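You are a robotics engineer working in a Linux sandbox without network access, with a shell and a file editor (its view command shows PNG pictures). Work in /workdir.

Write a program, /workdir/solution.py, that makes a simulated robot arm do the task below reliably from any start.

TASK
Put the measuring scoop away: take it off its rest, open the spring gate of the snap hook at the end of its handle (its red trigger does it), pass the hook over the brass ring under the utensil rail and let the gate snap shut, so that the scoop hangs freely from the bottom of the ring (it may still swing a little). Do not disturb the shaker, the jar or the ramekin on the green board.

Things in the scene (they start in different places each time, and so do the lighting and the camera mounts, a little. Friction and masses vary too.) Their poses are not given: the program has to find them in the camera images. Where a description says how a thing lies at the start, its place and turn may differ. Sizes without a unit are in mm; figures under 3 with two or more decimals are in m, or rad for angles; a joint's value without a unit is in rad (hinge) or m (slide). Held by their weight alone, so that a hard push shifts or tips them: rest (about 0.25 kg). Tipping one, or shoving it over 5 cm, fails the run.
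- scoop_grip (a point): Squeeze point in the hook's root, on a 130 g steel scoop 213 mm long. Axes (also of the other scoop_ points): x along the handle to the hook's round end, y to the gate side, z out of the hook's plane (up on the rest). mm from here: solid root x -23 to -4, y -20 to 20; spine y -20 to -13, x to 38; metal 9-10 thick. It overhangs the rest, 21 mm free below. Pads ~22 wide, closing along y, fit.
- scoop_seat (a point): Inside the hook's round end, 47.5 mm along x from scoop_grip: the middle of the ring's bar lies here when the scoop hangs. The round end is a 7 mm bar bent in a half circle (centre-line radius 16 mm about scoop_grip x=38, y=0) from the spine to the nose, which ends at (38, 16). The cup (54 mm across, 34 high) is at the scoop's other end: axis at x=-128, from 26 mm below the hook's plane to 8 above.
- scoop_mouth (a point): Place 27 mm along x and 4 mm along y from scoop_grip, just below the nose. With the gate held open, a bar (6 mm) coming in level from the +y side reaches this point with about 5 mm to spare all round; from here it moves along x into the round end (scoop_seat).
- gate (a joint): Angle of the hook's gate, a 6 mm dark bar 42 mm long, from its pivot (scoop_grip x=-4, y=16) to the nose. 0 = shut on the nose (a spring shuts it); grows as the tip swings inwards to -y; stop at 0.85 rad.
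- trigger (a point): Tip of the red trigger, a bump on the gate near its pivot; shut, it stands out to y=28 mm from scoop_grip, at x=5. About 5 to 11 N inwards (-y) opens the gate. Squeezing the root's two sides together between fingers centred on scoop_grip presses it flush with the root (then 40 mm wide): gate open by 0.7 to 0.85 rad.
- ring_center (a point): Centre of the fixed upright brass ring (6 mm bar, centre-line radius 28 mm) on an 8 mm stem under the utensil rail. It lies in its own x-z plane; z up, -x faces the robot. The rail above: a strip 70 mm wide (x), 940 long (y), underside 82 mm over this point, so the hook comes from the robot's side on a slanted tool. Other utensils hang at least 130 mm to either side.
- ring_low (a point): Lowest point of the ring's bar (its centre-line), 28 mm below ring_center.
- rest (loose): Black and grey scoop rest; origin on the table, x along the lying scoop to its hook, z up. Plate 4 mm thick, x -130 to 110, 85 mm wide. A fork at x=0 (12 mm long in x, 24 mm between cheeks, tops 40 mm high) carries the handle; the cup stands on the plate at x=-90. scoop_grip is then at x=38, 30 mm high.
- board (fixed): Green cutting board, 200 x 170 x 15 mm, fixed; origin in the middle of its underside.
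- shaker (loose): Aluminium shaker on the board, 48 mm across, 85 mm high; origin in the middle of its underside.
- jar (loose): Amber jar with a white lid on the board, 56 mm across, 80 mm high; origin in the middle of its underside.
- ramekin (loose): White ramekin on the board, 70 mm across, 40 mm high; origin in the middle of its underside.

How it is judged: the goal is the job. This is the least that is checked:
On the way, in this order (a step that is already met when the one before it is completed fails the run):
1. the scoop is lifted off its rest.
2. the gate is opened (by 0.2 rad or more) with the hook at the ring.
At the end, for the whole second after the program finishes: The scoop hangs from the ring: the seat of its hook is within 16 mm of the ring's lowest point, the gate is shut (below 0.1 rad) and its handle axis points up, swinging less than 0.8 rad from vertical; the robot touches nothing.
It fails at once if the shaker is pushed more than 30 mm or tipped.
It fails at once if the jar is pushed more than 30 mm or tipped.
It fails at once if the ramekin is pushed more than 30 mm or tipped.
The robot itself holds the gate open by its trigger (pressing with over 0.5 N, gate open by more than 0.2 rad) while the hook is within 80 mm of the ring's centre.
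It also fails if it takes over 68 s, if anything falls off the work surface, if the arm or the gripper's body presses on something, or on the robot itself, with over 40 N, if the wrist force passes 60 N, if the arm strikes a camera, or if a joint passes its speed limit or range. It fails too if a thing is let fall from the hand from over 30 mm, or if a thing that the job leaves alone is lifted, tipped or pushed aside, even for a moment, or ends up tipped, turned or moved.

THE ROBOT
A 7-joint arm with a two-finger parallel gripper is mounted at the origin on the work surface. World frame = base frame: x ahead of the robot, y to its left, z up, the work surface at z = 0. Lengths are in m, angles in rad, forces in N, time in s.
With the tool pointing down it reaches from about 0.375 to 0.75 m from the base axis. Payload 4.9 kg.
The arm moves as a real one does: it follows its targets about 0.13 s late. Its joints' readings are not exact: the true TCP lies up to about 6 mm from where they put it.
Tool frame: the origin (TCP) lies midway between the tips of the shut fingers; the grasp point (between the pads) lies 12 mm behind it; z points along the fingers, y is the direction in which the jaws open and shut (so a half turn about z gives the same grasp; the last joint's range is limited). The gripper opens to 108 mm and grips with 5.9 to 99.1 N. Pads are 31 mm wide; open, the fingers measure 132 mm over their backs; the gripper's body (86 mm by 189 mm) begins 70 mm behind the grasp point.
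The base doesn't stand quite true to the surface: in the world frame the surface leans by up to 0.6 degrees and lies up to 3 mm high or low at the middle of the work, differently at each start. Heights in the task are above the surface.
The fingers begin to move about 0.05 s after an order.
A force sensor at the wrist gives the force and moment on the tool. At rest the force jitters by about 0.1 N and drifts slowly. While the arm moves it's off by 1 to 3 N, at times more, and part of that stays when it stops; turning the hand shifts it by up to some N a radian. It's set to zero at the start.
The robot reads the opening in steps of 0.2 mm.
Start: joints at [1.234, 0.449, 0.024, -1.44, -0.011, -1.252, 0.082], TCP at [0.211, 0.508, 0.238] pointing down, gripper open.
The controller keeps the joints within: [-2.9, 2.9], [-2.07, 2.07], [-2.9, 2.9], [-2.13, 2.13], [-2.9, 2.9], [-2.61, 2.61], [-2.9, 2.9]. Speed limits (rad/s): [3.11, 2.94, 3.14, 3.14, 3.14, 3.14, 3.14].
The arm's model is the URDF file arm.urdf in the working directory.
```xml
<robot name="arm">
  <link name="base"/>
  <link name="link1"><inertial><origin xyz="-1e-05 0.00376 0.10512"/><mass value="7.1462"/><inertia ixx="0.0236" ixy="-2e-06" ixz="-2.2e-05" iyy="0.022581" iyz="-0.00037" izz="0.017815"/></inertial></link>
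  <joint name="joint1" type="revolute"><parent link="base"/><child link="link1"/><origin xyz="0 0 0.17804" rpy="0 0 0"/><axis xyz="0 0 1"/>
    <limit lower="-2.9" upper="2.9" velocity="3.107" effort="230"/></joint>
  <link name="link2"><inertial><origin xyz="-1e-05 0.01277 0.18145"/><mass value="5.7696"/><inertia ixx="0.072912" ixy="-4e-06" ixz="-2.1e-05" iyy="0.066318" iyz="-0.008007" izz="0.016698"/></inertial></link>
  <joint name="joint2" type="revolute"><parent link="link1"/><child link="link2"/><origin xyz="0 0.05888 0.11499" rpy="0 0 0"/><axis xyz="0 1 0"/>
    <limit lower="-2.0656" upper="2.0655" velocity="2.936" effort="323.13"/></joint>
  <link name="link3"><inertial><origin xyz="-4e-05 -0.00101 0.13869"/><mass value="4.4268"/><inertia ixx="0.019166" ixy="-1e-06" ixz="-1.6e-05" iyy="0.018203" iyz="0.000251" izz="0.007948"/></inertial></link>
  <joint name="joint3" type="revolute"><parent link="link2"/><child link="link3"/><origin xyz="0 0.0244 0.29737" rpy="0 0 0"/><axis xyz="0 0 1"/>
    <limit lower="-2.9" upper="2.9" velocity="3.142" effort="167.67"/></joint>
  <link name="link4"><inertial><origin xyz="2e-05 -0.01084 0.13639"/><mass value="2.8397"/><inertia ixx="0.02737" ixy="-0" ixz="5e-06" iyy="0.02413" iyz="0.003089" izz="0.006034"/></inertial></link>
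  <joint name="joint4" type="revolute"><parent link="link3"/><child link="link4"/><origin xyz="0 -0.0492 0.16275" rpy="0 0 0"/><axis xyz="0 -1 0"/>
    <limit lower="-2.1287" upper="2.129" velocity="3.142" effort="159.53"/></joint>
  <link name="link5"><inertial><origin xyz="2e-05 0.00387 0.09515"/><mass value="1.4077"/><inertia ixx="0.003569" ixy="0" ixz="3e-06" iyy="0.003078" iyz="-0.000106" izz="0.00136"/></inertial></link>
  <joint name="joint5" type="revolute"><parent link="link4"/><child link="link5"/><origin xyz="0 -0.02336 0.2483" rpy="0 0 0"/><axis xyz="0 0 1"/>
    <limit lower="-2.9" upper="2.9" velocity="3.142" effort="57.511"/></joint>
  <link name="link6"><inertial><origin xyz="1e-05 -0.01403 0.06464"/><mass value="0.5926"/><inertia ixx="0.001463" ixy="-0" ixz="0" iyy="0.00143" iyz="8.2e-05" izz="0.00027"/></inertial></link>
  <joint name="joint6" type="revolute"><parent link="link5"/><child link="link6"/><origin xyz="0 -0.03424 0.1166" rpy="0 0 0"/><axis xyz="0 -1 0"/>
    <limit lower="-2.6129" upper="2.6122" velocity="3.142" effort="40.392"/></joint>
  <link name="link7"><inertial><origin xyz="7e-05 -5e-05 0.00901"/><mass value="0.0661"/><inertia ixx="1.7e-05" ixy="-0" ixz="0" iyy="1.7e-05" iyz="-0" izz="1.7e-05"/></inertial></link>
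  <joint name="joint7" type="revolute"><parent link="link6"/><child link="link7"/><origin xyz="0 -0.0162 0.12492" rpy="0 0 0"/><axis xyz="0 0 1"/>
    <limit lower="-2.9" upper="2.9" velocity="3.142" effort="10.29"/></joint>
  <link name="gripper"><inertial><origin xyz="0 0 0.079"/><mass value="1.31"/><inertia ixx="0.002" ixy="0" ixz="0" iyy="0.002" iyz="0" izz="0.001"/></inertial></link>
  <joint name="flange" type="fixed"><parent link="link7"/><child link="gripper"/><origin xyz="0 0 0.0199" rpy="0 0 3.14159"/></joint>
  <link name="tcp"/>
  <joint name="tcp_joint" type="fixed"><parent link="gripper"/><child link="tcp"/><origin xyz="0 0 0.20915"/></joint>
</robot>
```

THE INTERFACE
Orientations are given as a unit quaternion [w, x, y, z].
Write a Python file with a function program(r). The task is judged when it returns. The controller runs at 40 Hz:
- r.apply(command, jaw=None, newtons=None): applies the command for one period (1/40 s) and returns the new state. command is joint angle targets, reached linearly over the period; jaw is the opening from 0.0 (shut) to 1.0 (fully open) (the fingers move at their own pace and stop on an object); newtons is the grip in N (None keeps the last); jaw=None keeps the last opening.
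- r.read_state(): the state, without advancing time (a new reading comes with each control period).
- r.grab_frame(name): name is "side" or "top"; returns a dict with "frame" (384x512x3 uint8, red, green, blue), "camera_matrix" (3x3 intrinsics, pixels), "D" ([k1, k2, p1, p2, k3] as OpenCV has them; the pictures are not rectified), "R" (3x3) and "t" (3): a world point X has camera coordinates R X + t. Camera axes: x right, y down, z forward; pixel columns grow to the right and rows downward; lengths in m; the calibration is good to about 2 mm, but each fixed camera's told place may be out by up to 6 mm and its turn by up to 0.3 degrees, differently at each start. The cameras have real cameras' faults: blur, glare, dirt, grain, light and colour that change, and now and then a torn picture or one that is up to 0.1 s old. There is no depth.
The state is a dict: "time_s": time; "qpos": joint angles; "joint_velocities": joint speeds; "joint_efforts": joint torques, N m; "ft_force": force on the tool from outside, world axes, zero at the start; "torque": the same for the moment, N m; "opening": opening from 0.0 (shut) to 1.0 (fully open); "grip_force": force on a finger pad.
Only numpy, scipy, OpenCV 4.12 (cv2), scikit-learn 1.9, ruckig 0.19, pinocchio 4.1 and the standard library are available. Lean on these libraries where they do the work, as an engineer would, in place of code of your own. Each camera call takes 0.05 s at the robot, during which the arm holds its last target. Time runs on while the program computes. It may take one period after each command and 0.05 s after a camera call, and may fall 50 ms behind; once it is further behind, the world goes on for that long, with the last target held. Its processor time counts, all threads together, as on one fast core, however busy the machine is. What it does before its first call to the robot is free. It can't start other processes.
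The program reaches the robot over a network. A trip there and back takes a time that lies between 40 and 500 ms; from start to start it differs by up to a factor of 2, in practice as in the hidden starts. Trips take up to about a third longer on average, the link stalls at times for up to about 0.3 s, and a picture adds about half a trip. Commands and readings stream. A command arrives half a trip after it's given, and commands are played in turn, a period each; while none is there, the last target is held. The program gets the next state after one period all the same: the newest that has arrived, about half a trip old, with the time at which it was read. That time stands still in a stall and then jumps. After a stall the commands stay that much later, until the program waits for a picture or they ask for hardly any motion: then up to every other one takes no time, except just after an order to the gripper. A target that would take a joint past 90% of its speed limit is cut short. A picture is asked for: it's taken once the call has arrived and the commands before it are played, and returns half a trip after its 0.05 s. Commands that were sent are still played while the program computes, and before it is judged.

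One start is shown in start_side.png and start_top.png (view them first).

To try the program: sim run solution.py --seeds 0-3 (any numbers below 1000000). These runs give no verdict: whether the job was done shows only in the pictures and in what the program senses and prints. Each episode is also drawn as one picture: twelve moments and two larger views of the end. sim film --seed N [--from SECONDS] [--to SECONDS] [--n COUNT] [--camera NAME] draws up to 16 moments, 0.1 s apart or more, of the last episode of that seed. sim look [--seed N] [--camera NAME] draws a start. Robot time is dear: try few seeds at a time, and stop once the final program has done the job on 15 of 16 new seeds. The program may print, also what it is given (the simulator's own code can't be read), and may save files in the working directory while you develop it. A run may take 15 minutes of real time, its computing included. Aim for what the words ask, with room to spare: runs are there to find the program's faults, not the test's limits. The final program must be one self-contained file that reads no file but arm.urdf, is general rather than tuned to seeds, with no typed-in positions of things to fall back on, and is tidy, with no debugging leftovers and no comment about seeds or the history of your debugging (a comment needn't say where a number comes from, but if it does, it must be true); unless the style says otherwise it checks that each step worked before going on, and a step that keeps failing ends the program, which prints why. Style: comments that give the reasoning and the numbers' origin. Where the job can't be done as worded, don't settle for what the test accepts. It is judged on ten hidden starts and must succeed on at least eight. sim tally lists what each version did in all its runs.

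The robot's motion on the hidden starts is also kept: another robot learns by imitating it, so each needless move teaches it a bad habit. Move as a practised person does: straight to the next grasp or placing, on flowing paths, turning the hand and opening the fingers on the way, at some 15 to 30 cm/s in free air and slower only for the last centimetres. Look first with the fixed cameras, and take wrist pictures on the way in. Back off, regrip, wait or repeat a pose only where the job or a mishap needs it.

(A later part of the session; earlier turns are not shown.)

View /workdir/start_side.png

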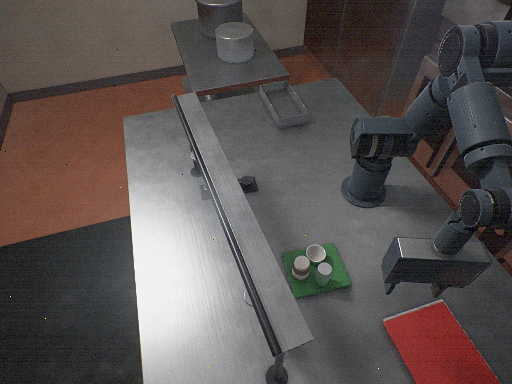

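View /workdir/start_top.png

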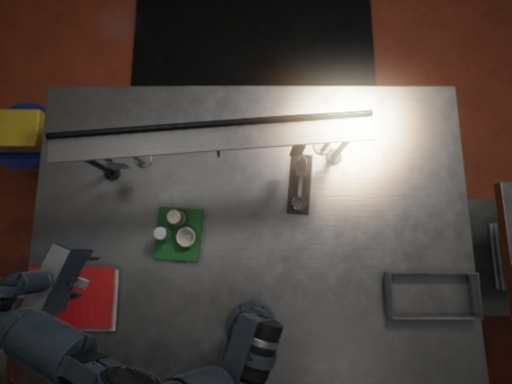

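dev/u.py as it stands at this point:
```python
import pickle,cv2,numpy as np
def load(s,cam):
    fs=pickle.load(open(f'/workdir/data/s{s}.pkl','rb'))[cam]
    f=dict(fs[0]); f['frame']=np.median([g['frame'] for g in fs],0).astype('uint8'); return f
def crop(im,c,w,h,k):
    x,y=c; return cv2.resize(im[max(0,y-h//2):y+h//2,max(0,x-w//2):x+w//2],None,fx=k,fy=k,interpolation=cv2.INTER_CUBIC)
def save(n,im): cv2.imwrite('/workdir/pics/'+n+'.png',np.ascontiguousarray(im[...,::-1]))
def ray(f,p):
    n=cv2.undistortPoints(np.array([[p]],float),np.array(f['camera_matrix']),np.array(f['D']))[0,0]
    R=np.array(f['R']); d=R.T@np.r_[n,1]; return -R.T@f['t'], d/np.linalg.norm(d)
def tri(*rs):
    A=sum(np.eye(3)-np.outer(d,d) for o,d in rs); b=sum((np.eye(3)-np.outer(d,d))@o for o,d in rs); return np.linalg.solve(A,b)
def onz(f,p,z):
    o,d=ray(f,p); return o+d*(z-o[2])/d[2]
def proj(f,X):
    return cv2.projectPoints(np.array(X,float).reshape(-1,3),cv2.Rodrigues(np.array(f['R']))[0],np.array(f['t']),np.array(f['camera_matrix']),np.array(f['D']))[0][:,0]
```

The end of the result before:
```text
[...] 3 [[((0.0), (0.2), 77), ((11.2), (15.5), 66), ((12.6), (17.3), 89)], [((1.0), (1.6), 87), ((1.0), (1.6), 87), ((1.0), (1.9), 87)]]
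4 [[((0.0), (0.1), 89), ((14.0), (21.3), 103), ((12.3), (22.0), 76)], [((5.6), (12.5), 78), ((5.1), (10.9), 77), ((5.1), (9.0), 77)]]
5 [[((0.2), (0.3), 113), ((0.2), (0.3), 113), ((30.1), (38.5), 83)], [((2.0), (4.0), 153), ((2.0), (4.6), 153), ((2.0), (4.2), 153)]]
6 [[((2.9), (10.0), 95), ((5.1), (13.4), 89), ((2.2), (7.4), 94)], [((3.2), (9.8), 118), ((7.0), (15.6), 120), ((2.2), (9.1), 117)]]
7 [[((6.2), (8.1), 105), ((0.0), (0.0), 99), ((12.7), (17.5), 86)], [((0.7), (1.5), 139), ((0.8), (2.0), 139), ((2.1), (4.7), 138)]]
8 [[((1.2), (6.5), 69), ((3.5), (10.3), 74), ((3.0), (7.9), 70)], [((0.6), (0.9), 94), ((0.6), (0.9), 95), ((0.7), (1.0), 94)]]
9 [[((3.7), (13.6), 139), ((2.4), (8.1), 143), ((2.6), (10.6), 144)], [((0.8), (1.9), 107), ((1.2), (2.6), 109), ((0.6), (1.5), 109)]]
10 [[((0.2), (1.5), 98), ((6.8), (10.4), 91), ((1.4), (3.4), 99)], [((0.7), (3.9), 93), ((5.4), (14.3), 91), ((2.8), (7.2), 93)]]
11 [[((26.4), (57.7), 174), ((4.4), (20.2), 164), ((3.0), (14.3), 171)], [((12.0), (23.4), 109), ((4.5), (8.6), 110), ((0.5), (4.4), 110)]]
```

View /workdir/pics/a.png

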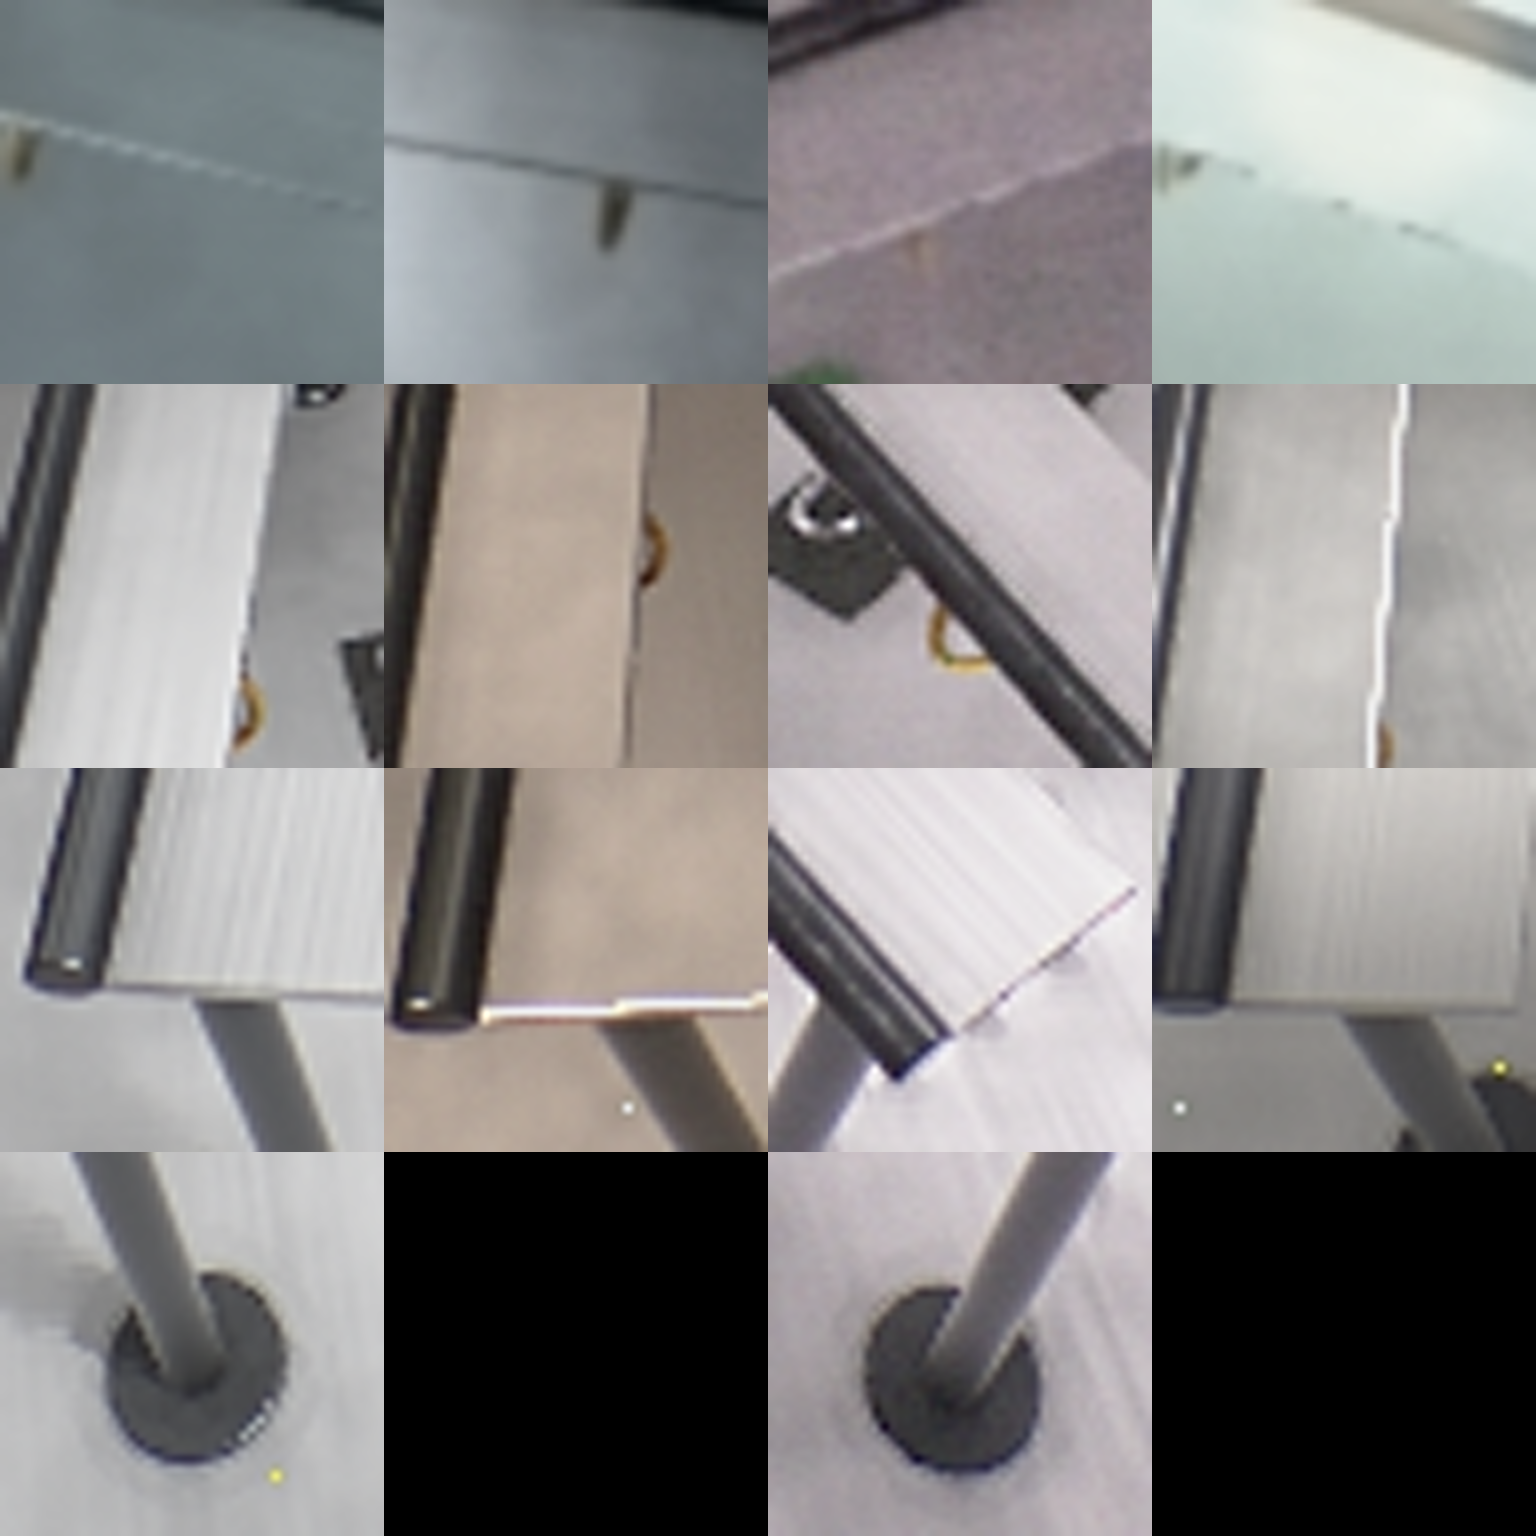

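```bash
cd /workdir/dev; cat > p1_head.py <<'E'
"""Hang the measuring scoop on the brass ring by its snap hook.
DOC
"""
import os

import cv2
import numpy as np
import pinocchio as pin
from scipy.interpolate import CubicSpline
from scipy.ndimage import gaussian_filter1d
from scipy.optimize import least_squares

cv2.setNumThreads(1)

DT = 1 / 40
EX, EY, EZ = np.eye(3)

# Fixture
TUBE_X, TUBE_Z, TUBE_R, TUBE_HALF = 0.045, 0.375, 0.010, 0.475
POST_X, POST_Y, POST_R = 0.021, 0.440, 0.011
FOOT_R, FOOT_Z = 0.031, 0.004
STRIP_X, STRIP_Z = -0.035, 0.368
RING_X, RING_Z, RING_R = 0.0, 0.280, 0.028
# Hand
BOX_X, BOX_Y, BOX_FRONT, BOX_BACK = 0.034, 0.0945, -0.085, -0.185
BOX_X2 = -0.034
PAD_BACK = 0.012
GRIP_ON_REST = np.array([0.038, 0.0, 0.030])


class Failure(Exception):
    """A step that cannot be done or keeps failing; the message says why."""


# ---------------------------------------------------------------- geometry

def pose(xyz=(0, 0, 0), turn=(0, 0, 0)):
    """4x4 pose from a position and a rotation vector."""
    T = np.eye(4)
    T[:3, :3] = pin.exp3(np.asarray(turn, float))
    T[:3, 3] = xyz
    return T


def place(T, points):
    return np.asarray(points) @ T[:3, :3].T + T[:3, 3]


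def local(T, points):
    return (np.asarray(points) - T[:3, 3]) @ T[:3, :3]


def unit(v):
    return v / np.maximum(np.linalg.norm(v, axis=-1, keepdims=True), 1e-12)


MODEL = pin.buildModelFromUrdf("arm.urdf" if os.path.exists("arm.urdf") else
                               os.path.join(os.path.dirname(os.path.abspath(__file__)), "arm.urdf"))
DATA = MODEL.createData()
TCP = MODEL.getFrameId("tcp")


def link_poses(q):
    """Poses of links 1 to 7 and, last, of the tool."""
    pin.framesForwardKinematics(MODEL, DATA, q)
    return np.array([DATA.oMi[j].homogeneous for j in range(1, 8)] + [DATA.oMf[TCP].homogeneous])


def tool_pose(q):
    pin.framesForwardKinematics(MODEL, DATA, q)
    return DATA.oMf[TCP].homogeneous


def balls(link, start, end, radius, count):
    return [(link, *p, radius) for p in np.linspace(start, end, count)]


# The arm's bulk as balls (link index, centre in that link, radius); radii read off the pictures.
ARM_BALLS = np.array(
    balls(1, (0, 0.024, 0.12), (0, 0.024, 0.30), 0.062, 4)
    + balls(2, (0, 0, 0.06), (0, 0, 0.12), 0.060, 2)
    + balls(3, (0, -0.01, 0), (0, 0.09, 0), 0.062, 3)
    + balls(3, (0, -0.023, 0.07), (0, -0.023, 0.27), 0.050, 6)
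    + balls(4, (0, 0.01, 0.07), (0, 0.01, 0.07), 0.042, 1)
    + balls(5, (0, -0.015, 0), (0, 0.060, 0), 0.037, 4)
    + balls(5, (0, -0.016, 0.04), (0, -0.016, 0.135), 0.034, 5))


def arm_balls(links, table=ARM_BALLS):
    T = links[table[:, 0].astype(int)]
    return np.einsum("nij,nj->ni", T[:, :3, :3], table[:, 1:4]) + T[:, :3, 3]

E
cat > p2_vision.py <<'E'

# ------------------------------------------------------------------ vision

class Picture:
    """A picture with the told calibration of its camera."""

    def __init__(self, name, shots):
        self.camera = ("top", "side").index(name)
        self.K, self.D = np.array(shots[0]["camera_matrix"]), np.array(shots[0]["D"])
        self.told = np.eye(4)
        self.told[:3, :3] = np.array(shots[0]["R"]).T
        self.told[:3, 3] = -self.told[:3, :3] @ shots[0]["t"]
        self.rgb = np.mean([s["frame"] for s in shots], axis=0, dtype=np.float32)
        self.grey = self.rgb.mean(2)

    def project(self, points, camera_pose=None):
        """Pixels of world points (written out: cv2.projectPoints also builds a costly Jacobian)."""
        p = local(self.told if camera_pose is None else camera_pose, points)
        x, y = p[..., 0] / p[..., 2], p[..., 1] / p[..., 2]
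        k1, k2, p1, p2, k3 = self.D
        r2 = x * x + y * y
        radial = 1 + r2 * (k1 + r2 * (k2 + r2 * k3))
        u = x * radial + 2 * p1 * x * y + p2 * (r2 + 2 * x * x)
        v = y * radial + 2 * p2 * x * y + p1 * (r2 + 2 * y * y)
        return np.stack([self.K[0, 0] * u + self.K[0, 2], self.K[1, 1] * v + self.K[1, 2]], -1)

    def plan_view(self, image, corner, cell, shape):
        """The image as seen on a level plane: rows run along world x, columns along y."""
        i, j = np.mgrid[:shape[0], :shape[1]]
        return sample(image, self.project(corner + cell * (i[..., None] * EX + j[..., None] * EY)))


def sample(image, pixels):
    flat = pixels.reshape(len(pixels), -1, 2).astype(np.float32)
    out = cv2.remap(image, flat, None, cv2.INTER_LINEAR, borderMode=cv2.BORDER_REPLICATE)
    return out.reshape(pixels.shape[:-1] + image.shape[2:])


def find_rail(pictures):
    """Rough (x, y, yaw) of the rail: its black tube is the one long dark stripe that both
    cameras put in the same place at the tube's height."""
    cell, corner, shape = 0.005, np.array([0.25, -0.85, TUBE_Z]), (160, 340)
    dark = 0
    for p in pictures:
        view = p.plan_view(np.log(p.grey + 10), corner, cell, shape)
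        dark = dark + np.minimum(cv2.morphologyEx(view, cv2.MORPH_BLACKHAT, np.ones((9, 1))), 0.5)
    best = (0,)
    for yaw in np.arange(-0.8, 0.8, 0.01):
        M = cv2.getRotationMatrix2D((shape[1] / 2, shape[0] / 2), -np.degrees(yaw), 1)
        score = cv2.blur(cv2.warpAffine(dark, M, shape[::-1]), (round(2 * TUBE_HALF / cell) | 1, 3),
                         borderType=cv2.BORDER_CONSTANT)
        _, value, _, at = cv2.minMaxLoc(score)
        if value > best[0]:
            best = (value, cv2.invertAffineTransform(M) @ (*at, 1), yaw)
    if best[0] < 0.3:
        raise Failure("the utensil rail is not to be seen")
    _, at, yaw = best
    return np.r_[corner[:2] + cell * at[::-1] - TUBE_X * np.array([np.cos(yaw), np.sin(yaw)]), yaw]


def find_rest(top):
    """Rough (x, y, yaw) of the rest: a dark 240 x 85 mm rim with lighter table all round it."""
    cell, corner, shape = 0.005, np.array([0.15, -0.62, 0.004]), (130, 248)
    view = top.plan_view(np.log(top.grey + 10), corner, cell, shape)
    i, j = (np.mgrid[:61, :61] - 30) * cell
    best = (0,)
    for yaw in np.arange(-np.pi / 2, np.pi / 2, 0.06):
        u, v = i * np.cos(yaw) + j * np.sin(yaw), j * np.cos(yaw) - i * np.sin(yaw)
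        d = np.maximum(abs(u) - 0.120, abs(v) - 0.0425)
        outer, inner = (d > 0.002) & (d < 0.016), (d < -0.002) & (d > -0.014)
        outer, inner = np.float32(outer / outer.sum()), np.float32(inner / inner.sum())
        both = (outer + inner) / 2
        spread = cv2.filter2D(view * view, -1, both) - cv2.filter2D(view, -1, both) ** 2
        score = cv2.filter2D(view, -1, (outer - inner) / 2) / np.sqrt(np.abs(spread) + 0.003)
        _, value, _, at = cv2.minMaxLoc(score)
        if value > best[0]:
            best = (value, np.array(at), yaw)
    if best[0] < 0.5:
        raise Failure("the scoop's rest is not to be seen")
    _, at, yaw = best
    middle = corner[:2] + cell * at[::-1]
    return np.r_[middle + 0.010 * np.array([np.cos(yaw), np.sin(yaw)]), yaw]


# An outline is a list of short pieces: (6 points, direction of the lighter side or zero).

def line(a, b, count, lighter=(0, 0, 0)):
    points = np.linspace(a, b, 6 * count).reshape(count, 6, 3)
    return [(p, np.asarray(lighter, float)) for p in points]


def arc(centre, radius, first, last, count, lighter_outside):
    angles = np.radians(np.linspace(first, last, 6 * count)).reshape(count, 6)
    radial = np.stack([np.cos(angles), np.sin(angles), 0 * angles], -1)
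    return [(centre + radius * d, lighter_outside * d.mean(0)) for d in radial]


def dark_rod(a, b, radius, count, eye):
    a, b = np.array(a), np.array(b)
    side = unit(np.cross(b - a, eye - a))
    return [piece for s in (side, -side) for piece in line(a + radius * s, b + radius * s, count, s)]


def rail_outline(eye):
    out = dark_rod((TUBE_X, -0.46, TUBE_Z), (TUBE_X, 0.46, TUBE_Z), TUBE_R, 12, eye)
    for s in (1, -1):
        out += line((TUBE_X - 0.004, s * TUBE_HALF, TUBE_Z), (TUBE_X + 0.004, s * TUBE_HALF, TUBE_Z), 1, s * EY)
        out += dark_rod((POST_X, s * POST_Y, 0.07), (POST_X, s * POST_Y, 0.33), POST_R, 4, eye)
        towards = np.degrees(np.arctan2(eye[1] - s * POST_Y, eye[0] - POST_X))
        out += arc(np.array([POST_X, s * POST_Y, FOOT_Z]), FOOT_R, towards - 140, towards + 140, 7, 1)
    return out


def rest_outline(eye):
    out = []
    for s, x in ((1, 0.110), (-1, -0.130)):
        out += line((-0.122, s * 0.0425, 0.002), (0.102, s * 0.0425, 0.002), 5, s * EY)
        out += line((x, -0.036, 0.002), (x, 0.036, 0.002), 3, s * EX)
    return out


def scoop_outline(eye):
    """Bright steel on the black plate, in the scoop's own frame."""
    out = line((-0.004, -0.010, 0.003), (-0.004, 0.008, 0.003), 1, -EX)
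    out += arc(np.array([-0.128, 0, 0.007]), 0.027, 45, 315, 6, -1)
    for s in (1, -1):
        out += line((-0.095, s * 0.009, 0), (-0.050, s * 0.009, 0), 2, -s * EY)
        out += line((-0.023, s * 0.012, 0), (-0.023, s * 0.017, 0), 1, EX)
    return out


def hand_outline(eye):
    """Those edges of the gripper's box-shaped body that face the camera."""
    box = np.array([[BOX_X2, -BOX_Y, BOX_BACK], [BOX_X, BOX_Y, BOX_FRONT]])
    facing = np.array([eye < box[0], eye > box[1]])
    out = []
    for axis, count in enumerate((2, 6, 3)):
        u, v = (axis + 1) % 3, (axis + 2) % 3
        for i, j in ((0, 0), (0, 1), (1, 0), (1, 1)):
            if facing[i, u] or facing[j, v]:
                ends = np.zeros((2, 3))
                ends[:, axis] = box[:, axis] + (0.007, -0.007)
                ends[:, u], ends[:, v] = box[i, u], box[j, v]
                out += line(*ends, count)
    return out


def behind_box(eye, points, low, high):
    """Does the sight line from eye to each point cross the box? All in the box's frame."""
    with np.errstate(divide="ignore", invalid="ignore"):
        a, b = (low - eye) / (points - eye), (high - eye) / (points - eye)
    enter, leave = np.minimum(a, b).max(-1), np.maximum(a, b).min(-1)
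    return (enter < leave) & (enter < 1)


class Scene:
    """One least-squares estimate of everything that stands between a pixel and a joint angle."""

    CAMERA = (slice(0, 6), slice(6, 12))
    TABLE, RAIL, REST, SCOOP = slice(12, 15), slice(15, 18), slice(18, 21), slice(21, 24)
    JOINTS, BLEED = slice(24, 31), slice(31, 33)
    SPREAD = np.r_[([0.003] * 3 + [0.002] * 3) * 2, 0.002, 0.005, 0.005, [0.05] * 6,
                   0.002, 0.002, 0.02, [0.003] * 7, 0.3, 0.3]
    OUTLINES = {"rail": rail_outline, "rest": rest_outline, "scoop": scoop_outline, "hand": hand_outline}

    def __init__(self, rail, rest):
        self.prior = np.zeros(len(self.SPREAD))
        self.prior[self.RAIL], self.prior[self.REST] = rail, rest
        self.x = self.prior.copy()
        self.edges = {}

    def camera_pose(self, picture, x=None):
        c = (self.x if x is None else x)[self.CAMERA[picture.camera]]
        return picture.told @ pose(c[:3], c[3:])

    def pose_of(self, thing, q=None, x=None):
        x = self.x if x is None else x
        if thing == "hand":
            return tool_pose(q + x[self.JOINTS])
        if thing == "scoop":
            dx, dy, yaw = x[self.SCOOP]
            return self.pose_of("rest", x=x) @ pose(GRIP_ON_REST + (dx, dy, 0), yaw * EZ)
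        height, roll, pitch = x[self.TABLE]
        px, py, yaw = x[self.RAIL if thing == "rail" else self.REST]
        return pose((0.55, 0, height), (roll, pitch, 0)) @ pose((px - 0.55, py, 0), yaw * EZ)

    def hidden(self, picture, points, thing):
        """Which world points of a thing lie behind the rail, the arm or the hand?"""
        eye = self.camera_pose(picture)[:3, 3]
        rail, links = self.pose_of("rail"), link_poses(picture.q + self.x[self.JOINTS])
        sight = points - eye
        centres = arm_balls(links) - eye
        along = np.clip(sight @ centres.T / (sight ** 2).sum(-1, keepdims=True), 0, 1)
        miss = np.linalg.norm(along[..., None] * sight[..., None, :] - centres, axis=-1)
        out = (miss < ARM_BALLS[:, 4] + 0.004).any(-1)
        if thing != "hand":
            out |= behind_box(local(links[7], eye), local(links[7], points),
                              np.array([-0.05, -0.10, -0.20]), np.array([0.05, 0.10, -0.02]))
        pad = 0.001 if thing == "ring" else 0.006
        under = local(rail, points)
        out |= (under[..., 2] < STRIP_Z - 0.02) & behind_box(
            local(rail, eye), under, np.array([STRIP_X - pad, -0.48, STRIP_Z - 0.004]),
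            np.array([TUBE_X + TUBE_R + pad, 0.48, STRIP_Z + 0.004]))
        return out

    def profiles(self, picture, thing, reach):
        """Brightness slope across each visible piece of an outline, to reach pixels either side."""
        T, camera = self.pose_of(thing, picture.q), self.camera_pose(picture)
        pieces = self.OUTLINES[thing](local(T, camera[:3, 3]))
        points, lighter = (np.array(a) for a in zip(*pieces))
        pixels = picture.project(place(T, points), camera)
        normal = unit(pixels[:, -1] - pixels[:, 0]) @ [[0, 1], [-1, 0]]
        shifted = picture.project(place(T, points[:, 0] + 0.001 * lighter), camera) - pixels[:, 0]
        sign = np.sign(np.round((shifted * normal).sum(1), 6))
        inside = ((pixels > 4) & (pixels < np.array(picture.grey.shape[::-1]) - 5)).all((1, 2))
        keep = inside & ~self.hidden(picture, place(T, points[:, [0, -1]]), thing).any(1)
        if not keep.any():
            return None
        steps = np.arange(-reach - 1, reach + 1.01, 0.25)
        across = pixels[keep, :, None] + steps[:, None] * normal[keep, None, None]
        profile = sample(picture.grey, across).mean(1)
        slope = gaussian_filter1d(profile, 2.0, order=1, mode="nearest")[:, 4:-4] * 4
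        slope = np.where(sign[keep, None] == 0, abs(slope), sign[keep, None] * slope)
        return dict(index=np.flatnonzero(keep), point=points[keep].mean(1), normal=normal[keep], sign=sign[keep],
                    pixel=picture.project(place(T, points[keep].mean(1)), camera), slope=slope, steps=steps[4:-4])

    def measure(self, picture, thing, reach):
        """Find the edges of a thing within reach pixels of where the estimate puts them."""
        self.edges.pop((picture, thing), None)
        e = self.profiles(picture, thing, reach)
        if e is None:
            return
        slope, steps = e.pop("slope"), e.pop("steps")
        peak = (slope[:, 1:-1] >= slope[:, :-2]) & (slope[:, 1:-1] > slope[:, 2:])
        rank = np.where(peak, slope[:, 1:-1], 0) * np.exp(-0.5 * (steps[1:-1] / reach) ** 2)
        k = rank.argmax(1) + 1
        a, b, c = (slope[np.arange(len(k)), k + d] for d in (-1, 0, 1))
        offset = steps[k] + 0.125 * (a - c) / np.minimum(a - 2 * b + c, -1e-6)
        e["pixel"] = e["pixel"] + offset[:, None] * e["normal"]
        e["sigma"] = 0.3 + 1.5 / np.maximum(b, 1)
        good = rank.max(1) > 2
        if good.any():
            self.edges[picture, thing] = {name: value[good] for name, value in e.items()}

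    def misses(self, key, x):
        """Pixels by which the estimate x misses each measured edge."""
        (picture, thing), e = key, self.edges[key]
        pixel = picture.project(place(self.pose_of(thing, picture.q, x), e["point"]), self.camera_pose(picture, x))
        return ((pixel - e["pixel"]) * e["normal"]).sum(1) - e["sign"] * x[self.BLEED][picture.camera]

    def jacobian(self, key):
        picture, thing = key
        own = {"hand": [self.JOINTS], "rail": [self.TABLE, self.RAIL]}.get(thing, [self.TABLE, self.REST, self.SCOOP])
        base = self.misses(key, self.x)
        J = np.zeros((len(base), len(self.x)))
        for i in np.r_[(self.CAMERA[picture.camera], self.BLEED, *own)]:
            x = self.x.copy()
            x[i] += 1e-5
            J[:, i] = (self.misses(key, x) - base) / 1e-5
        return base, J

    def solve(self, tolerance):
        """Gauss-Newton step with Cauchy weights; edges that miss by over tolerance sigmas fade out."""
        base, J = (np.concatenate(a) for a in zip(*map(self.jacobian, self.edges)))
        sigma = np.concatenate([e["sigma"] for e in self.edges.values()])
        base, J = base / sigma, J / sigma[:, None]
        step = np.zeros(len(self.x))
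        for scale in tolerance * np.array([4, 2, 1.5, 1, 1, 1]):
            weight = 1 / (1 + ((base + J @ step) / scale) ** 2)
            H = J.T @ (weight[:, None] * J) + np.diag(self.SPREAD ** -2)
            step = -np.linalg.solve(H, J.T @ (weight * base) + (self.x - self.prior) / self.SPREAD ** 2)
        self.x += step
        self.covariance = np.linalg.inv(H)

    def fit(self, pictures, things, reaches):
        for reach in reaches:
            for picture in pictures:
                for thing in things:
                    self.measure(picture, thing, reach)
            self.solve(1.0)
E
cat > t1.py <<'E'
import os,sys,time,pickle; os.chdir('/workdir')
exec(open('dev/p1_head.py').read()+open('dev/p2_vision.py').read())
np.set_printoptions(precision=2,suppress=True,linewidth=200)
Q0=np.array([1.2342,0.44993,0.02435,-1.4405,-0.01105,-1.25233,0.0816])
def pics(s):
    d=pickle.load(open(f'data/s{s}.pkl','rb')); P=[Picture(n,d[n]) for n in ('top','side')]
    for p in P: p.q=Q0
    return P
def draw(S,p,k=3,box=None):
    im=cv2.resize(np.clip(p.rgb,0,255).astype('uint8'),None,fx=k,fy=k,interpolation=cv2.INTER_CUBIC)
    for key,e in S.edges.items():
        if key[0] is not p: continue
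        m=S.misses(key,S.x)
        for px,n,mm in zip(e['pixel'],e['normal'],m):
            t=np.array([-n[1],n[0]])*1.5; c=px+n*mm
            f=lambda a:tuple((((a+.5)*k-.5)*16).astype(int))
            cv2.line(im,f(c-t),f(c+t),(255,255,0),1,cv2.LINE_AA,4)
            cv2.circle(im,f(px),20,(0,255,0) if abs(mm)<.7 else (255,0,0),-1,cv2.LINE_AA,4)
    return im
def save(n,im): cv2.imwrite('/workdir/pics/'+n+'.png',np.ascontiguousarray(im[...,::-1]))
def calib(SS,names):
    g=globals(); H=np.eye(len(names))/.01**2; b=0
    for S in SS:
        Js=[];Ds=[];rs=[]
        for key,e in S.edges.items():
            r,J=S.jacobian(key); p,th=key; eye=local(S.pose_of(th,p.q),S.camera_pose(p)[:3,3]); D=[]; p0=e['point']
            P=lambda:np.array([a.mean(0) for a,_ in S.OUTLINES[th](eye)])[e['index']]
            a=P()
            for n in names:
                g[n]+=1e-6; e['point']=p0+P()-a; D.append((S.misses(key,S.x)-r)/1e-6); g[n]-=1e-6
            e['point']=p0
            w=1/e['sigma']/np.sqrt(1+(r/e['sigma'])**2)
            Js.append(J*w[:,None]);Ds.append(np.array(D).T*w[:,None]);rs.append(r*w)
        J,D,r=map(np.concatenate,(Js,Ds,rs))
        A=np.linalg.inv(J.T@J+np.diag(S.SPREAD**-2)); B=D.T@J
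        H=H+D.T@D-B@A@B.T; b=b+D.T@r-B@A@(J.T@r+(S.x-S.prior)/S.SPREAD**2)
    st=-np.linalg.solve(H,b)
    for n,s_,sd in zip(names,st,np.sqrt(np.diag(np.linalg.inv(H)))): g[n]+=s_; print(f'{n}={g[n]*1e3:.1f}({sd*1e3:.1f})',end=' ')
    print()
if __name__=='__main__':
    PP=[pics(s) for s in range(12)]; t0=time.time()
    SS=[Scene(find_rail(P),find_rest(P[0])) for P in PP]; print((time.time()-t0)/12)
    for it in range(5):
        t0=time.time()
        for S,P in zip(SS,PP): S.fit(P,['rail','rest','scoop'],[4,3,2] if it<2 else [2,1.5])
        print((time.time()-t0)/12)
        calib(SS,'TUBE_Z TUBE_R TUBE_HALF POST_X POST_Y POST_R FOOT_R FOOT_Z'.split())
    for S in SS: print(S.x[:15]*1e3,S.x[21:24]*1e3,S.x[31:33],[round(np.median(abs(S.misses(k,S.x))),2).item() for k in S.edges])
    save('a',np.vstack([draw(SS[0],p)[150:] for p in PP[0]]))
E
python t1.py
```

View /workdir/pics/a.png

```text
0.30112047990163165
0.030589044094085693
TUBE_Z=377.4(0.7) TUBE_R=9.8(0.1) TUBE_HALF=473.7(0.5) POST_X=20.5(0.4) POST_Y=439.7(0.3) POST_R=9.7(0.2) FOOT_R=31.9(0.2) FOOT_Z=2.9(0.8) 
0.030582745869954426
TUBE_Z=378.7(0.6) TUBE_R=9.8(0.1) TUBE_HALF=473.2(0.4) POST_X=20.5(0.3) POST_Y=439.7(0.3) POST_R=9.4(0.1) FOOT_R=32.2(0.1) FOOT_Z=2.7(0.7) 
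0.01954662799835205
TUBE_Z=379.2(0.6) TUBE_R=9.8(0.1) TUBE_HALF=473.0(0.4) POST_X=20.6(0.3) POST_Y=439.7(0.3) POST_R=9.3(0.1) FOOT_R=32.3(0.1) FOOT_Z=2.8(0.7) 
0.01901918649673462
TUBE_Z=379.4(0.6) TUBE_R=9.8(0.1) TUBE_HALF=473.0(0.4) POST_X=20.6(0.4) POST_Y=439.6(0.3) POST_R=9.2(0.1) FOOT_R=32.3(0.1) FOOT_Z=2.9(0.7) 
0.01920264959335327
TUBE_Z=379.5(0.6) TUBE_R=9.8(0.1) TUBE_HALF=473.0(0.4) POST_X=20.6(0.4) POST_Y=439.6(0.3) POST_R=9.2(0.1) FOOT_R=32.3(0.1) FOOT_Z=2.9(0.7) 
[-0.35  2.37  1.49 -1.37  0.06 -1.02 -2.08  0.06 -0.06  0.48 -0.94  1.21  0.87  6.82  2.84] [ 0.17 -0.17  3.17] [ 0.02 -0.05] [0.1, 0.08, 0.17, 0.07, 0.11, 0.13]
[ 2.6  -3.9  -0.75 -0.06  2.23  1.18  4.11  0.8  -1.77 -1.73 -1.41  1.36 -1.    1.16  9.87] [-0.57 -0.15 -1.11] [-0.02 -0.05] [0.11, 0.04, 0.17, 0.11, 0.06, 0.07]
[-1.77  0.4   3.65  0.3  -0.22 -1.12  0.17 -2.92 -0.6   1.97  1.46  0.07  0.57  7.4  -3.87] [-0.31  0.02  0.56] [0.05 0.01] [0.06, 0.06, 0.16, 0.06, 0.18, 0.14]
[-0.86  0.21  0.73 -0.65 -0.66  0.03 -0.29 -0.77  0.41  0.44  0.22 -0.38  0.23 -1.7  -6.55] [-0.13 -0.42 -0.49] [ 0.08 -0.07] [0.07, 0.04, 0.22, 0.03, 0.12, 0.19]
[-0.29 -2.28 -0.74  0.21 -0.62 -2.64  1.79 -0.38  1.13 -0.25  1.06  3.5  -0.27  2.32  7.85] [-0.86  0.22  3.73] [ 0.01 -0.06] [0.07, 0.04, 0.08, 0.16, 0.12, 0.26]
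[-0.11 -0.91 -0.85 -0.2   0.03 -2.33  0.66 -0.03  0.44  0.78  1.19  2.22 -0.3   9.   -0.52] [-0.2  -0.2  -2.24] [ 0.   -0.02] [0.05, 0.04, 0.21, 0.08, 0.12, 0.17]
[-1.64 -1.08  1.99  0.69 -0.78  1.39  0.94 -1.29  1.51  0.26 -0.71 -0.84  0.89 -3.5   3.73] [-0.45 -0.11 -4.71] [0.01 0.01] [0.07, 0.03, 0.05, 0.13, 0.19, 0.54]
[-1.89 -1.98  0.74 -0.46 -0.6  -0.41  1.33  0.1   4.14 -0.57  0.34  0.77  1.6   1.91 -2.82] [-0.05 -0.32  2.39] [ 0.11 -0.02] [0.12, 0.02, 0.21, 0.07, 0.12, 0.14]
[ 0.46  0.85  1.21 -0.56  0.33 -0.36 -0.47  1.73  0.95 -1.28 -0.25  0.38  1.41 -1.05  1.75] [-0.97 -0.42 -0.69] [ 0.07 -0.15] [0.07, 0.02, 0.14, 0.09, 0.09, 0.19]
[-0.94  2.35  0.72 -0.34 -0.9  -2.45 -2.2  -3.34 -2.98  1.38  0.33  1.98 -1.43 -0.66  6.78] [-0.15 -0.05 -0.96] [ 0.04 -0.09] [0.08, 0.09, 0.2, 0.09, 0.06, 0.18]
[-2.38  0.32  0.08 -0.09 -1.47 -2.2  -0.94 -0.73  2.59  0.71  0.1   2.45  0.73  4.5   7.17] [-0.96 -0.19  1.6 ] [-0.03 -0.15] [0.1, 0.04, 0.13, 0.07, 0.04, 0.16]
[ 0.74 -4.15 -1.78  1.94 -0.69  0.86  3.76  1.43  2.66  0.2   1.67 -0.54  0.18 -2.13 -4.13] [-0.27  0.04  3.79] [-0.07 -0.05] [0.04, 0.05, 0.15, 0.05, 0.06, 0.17]
```

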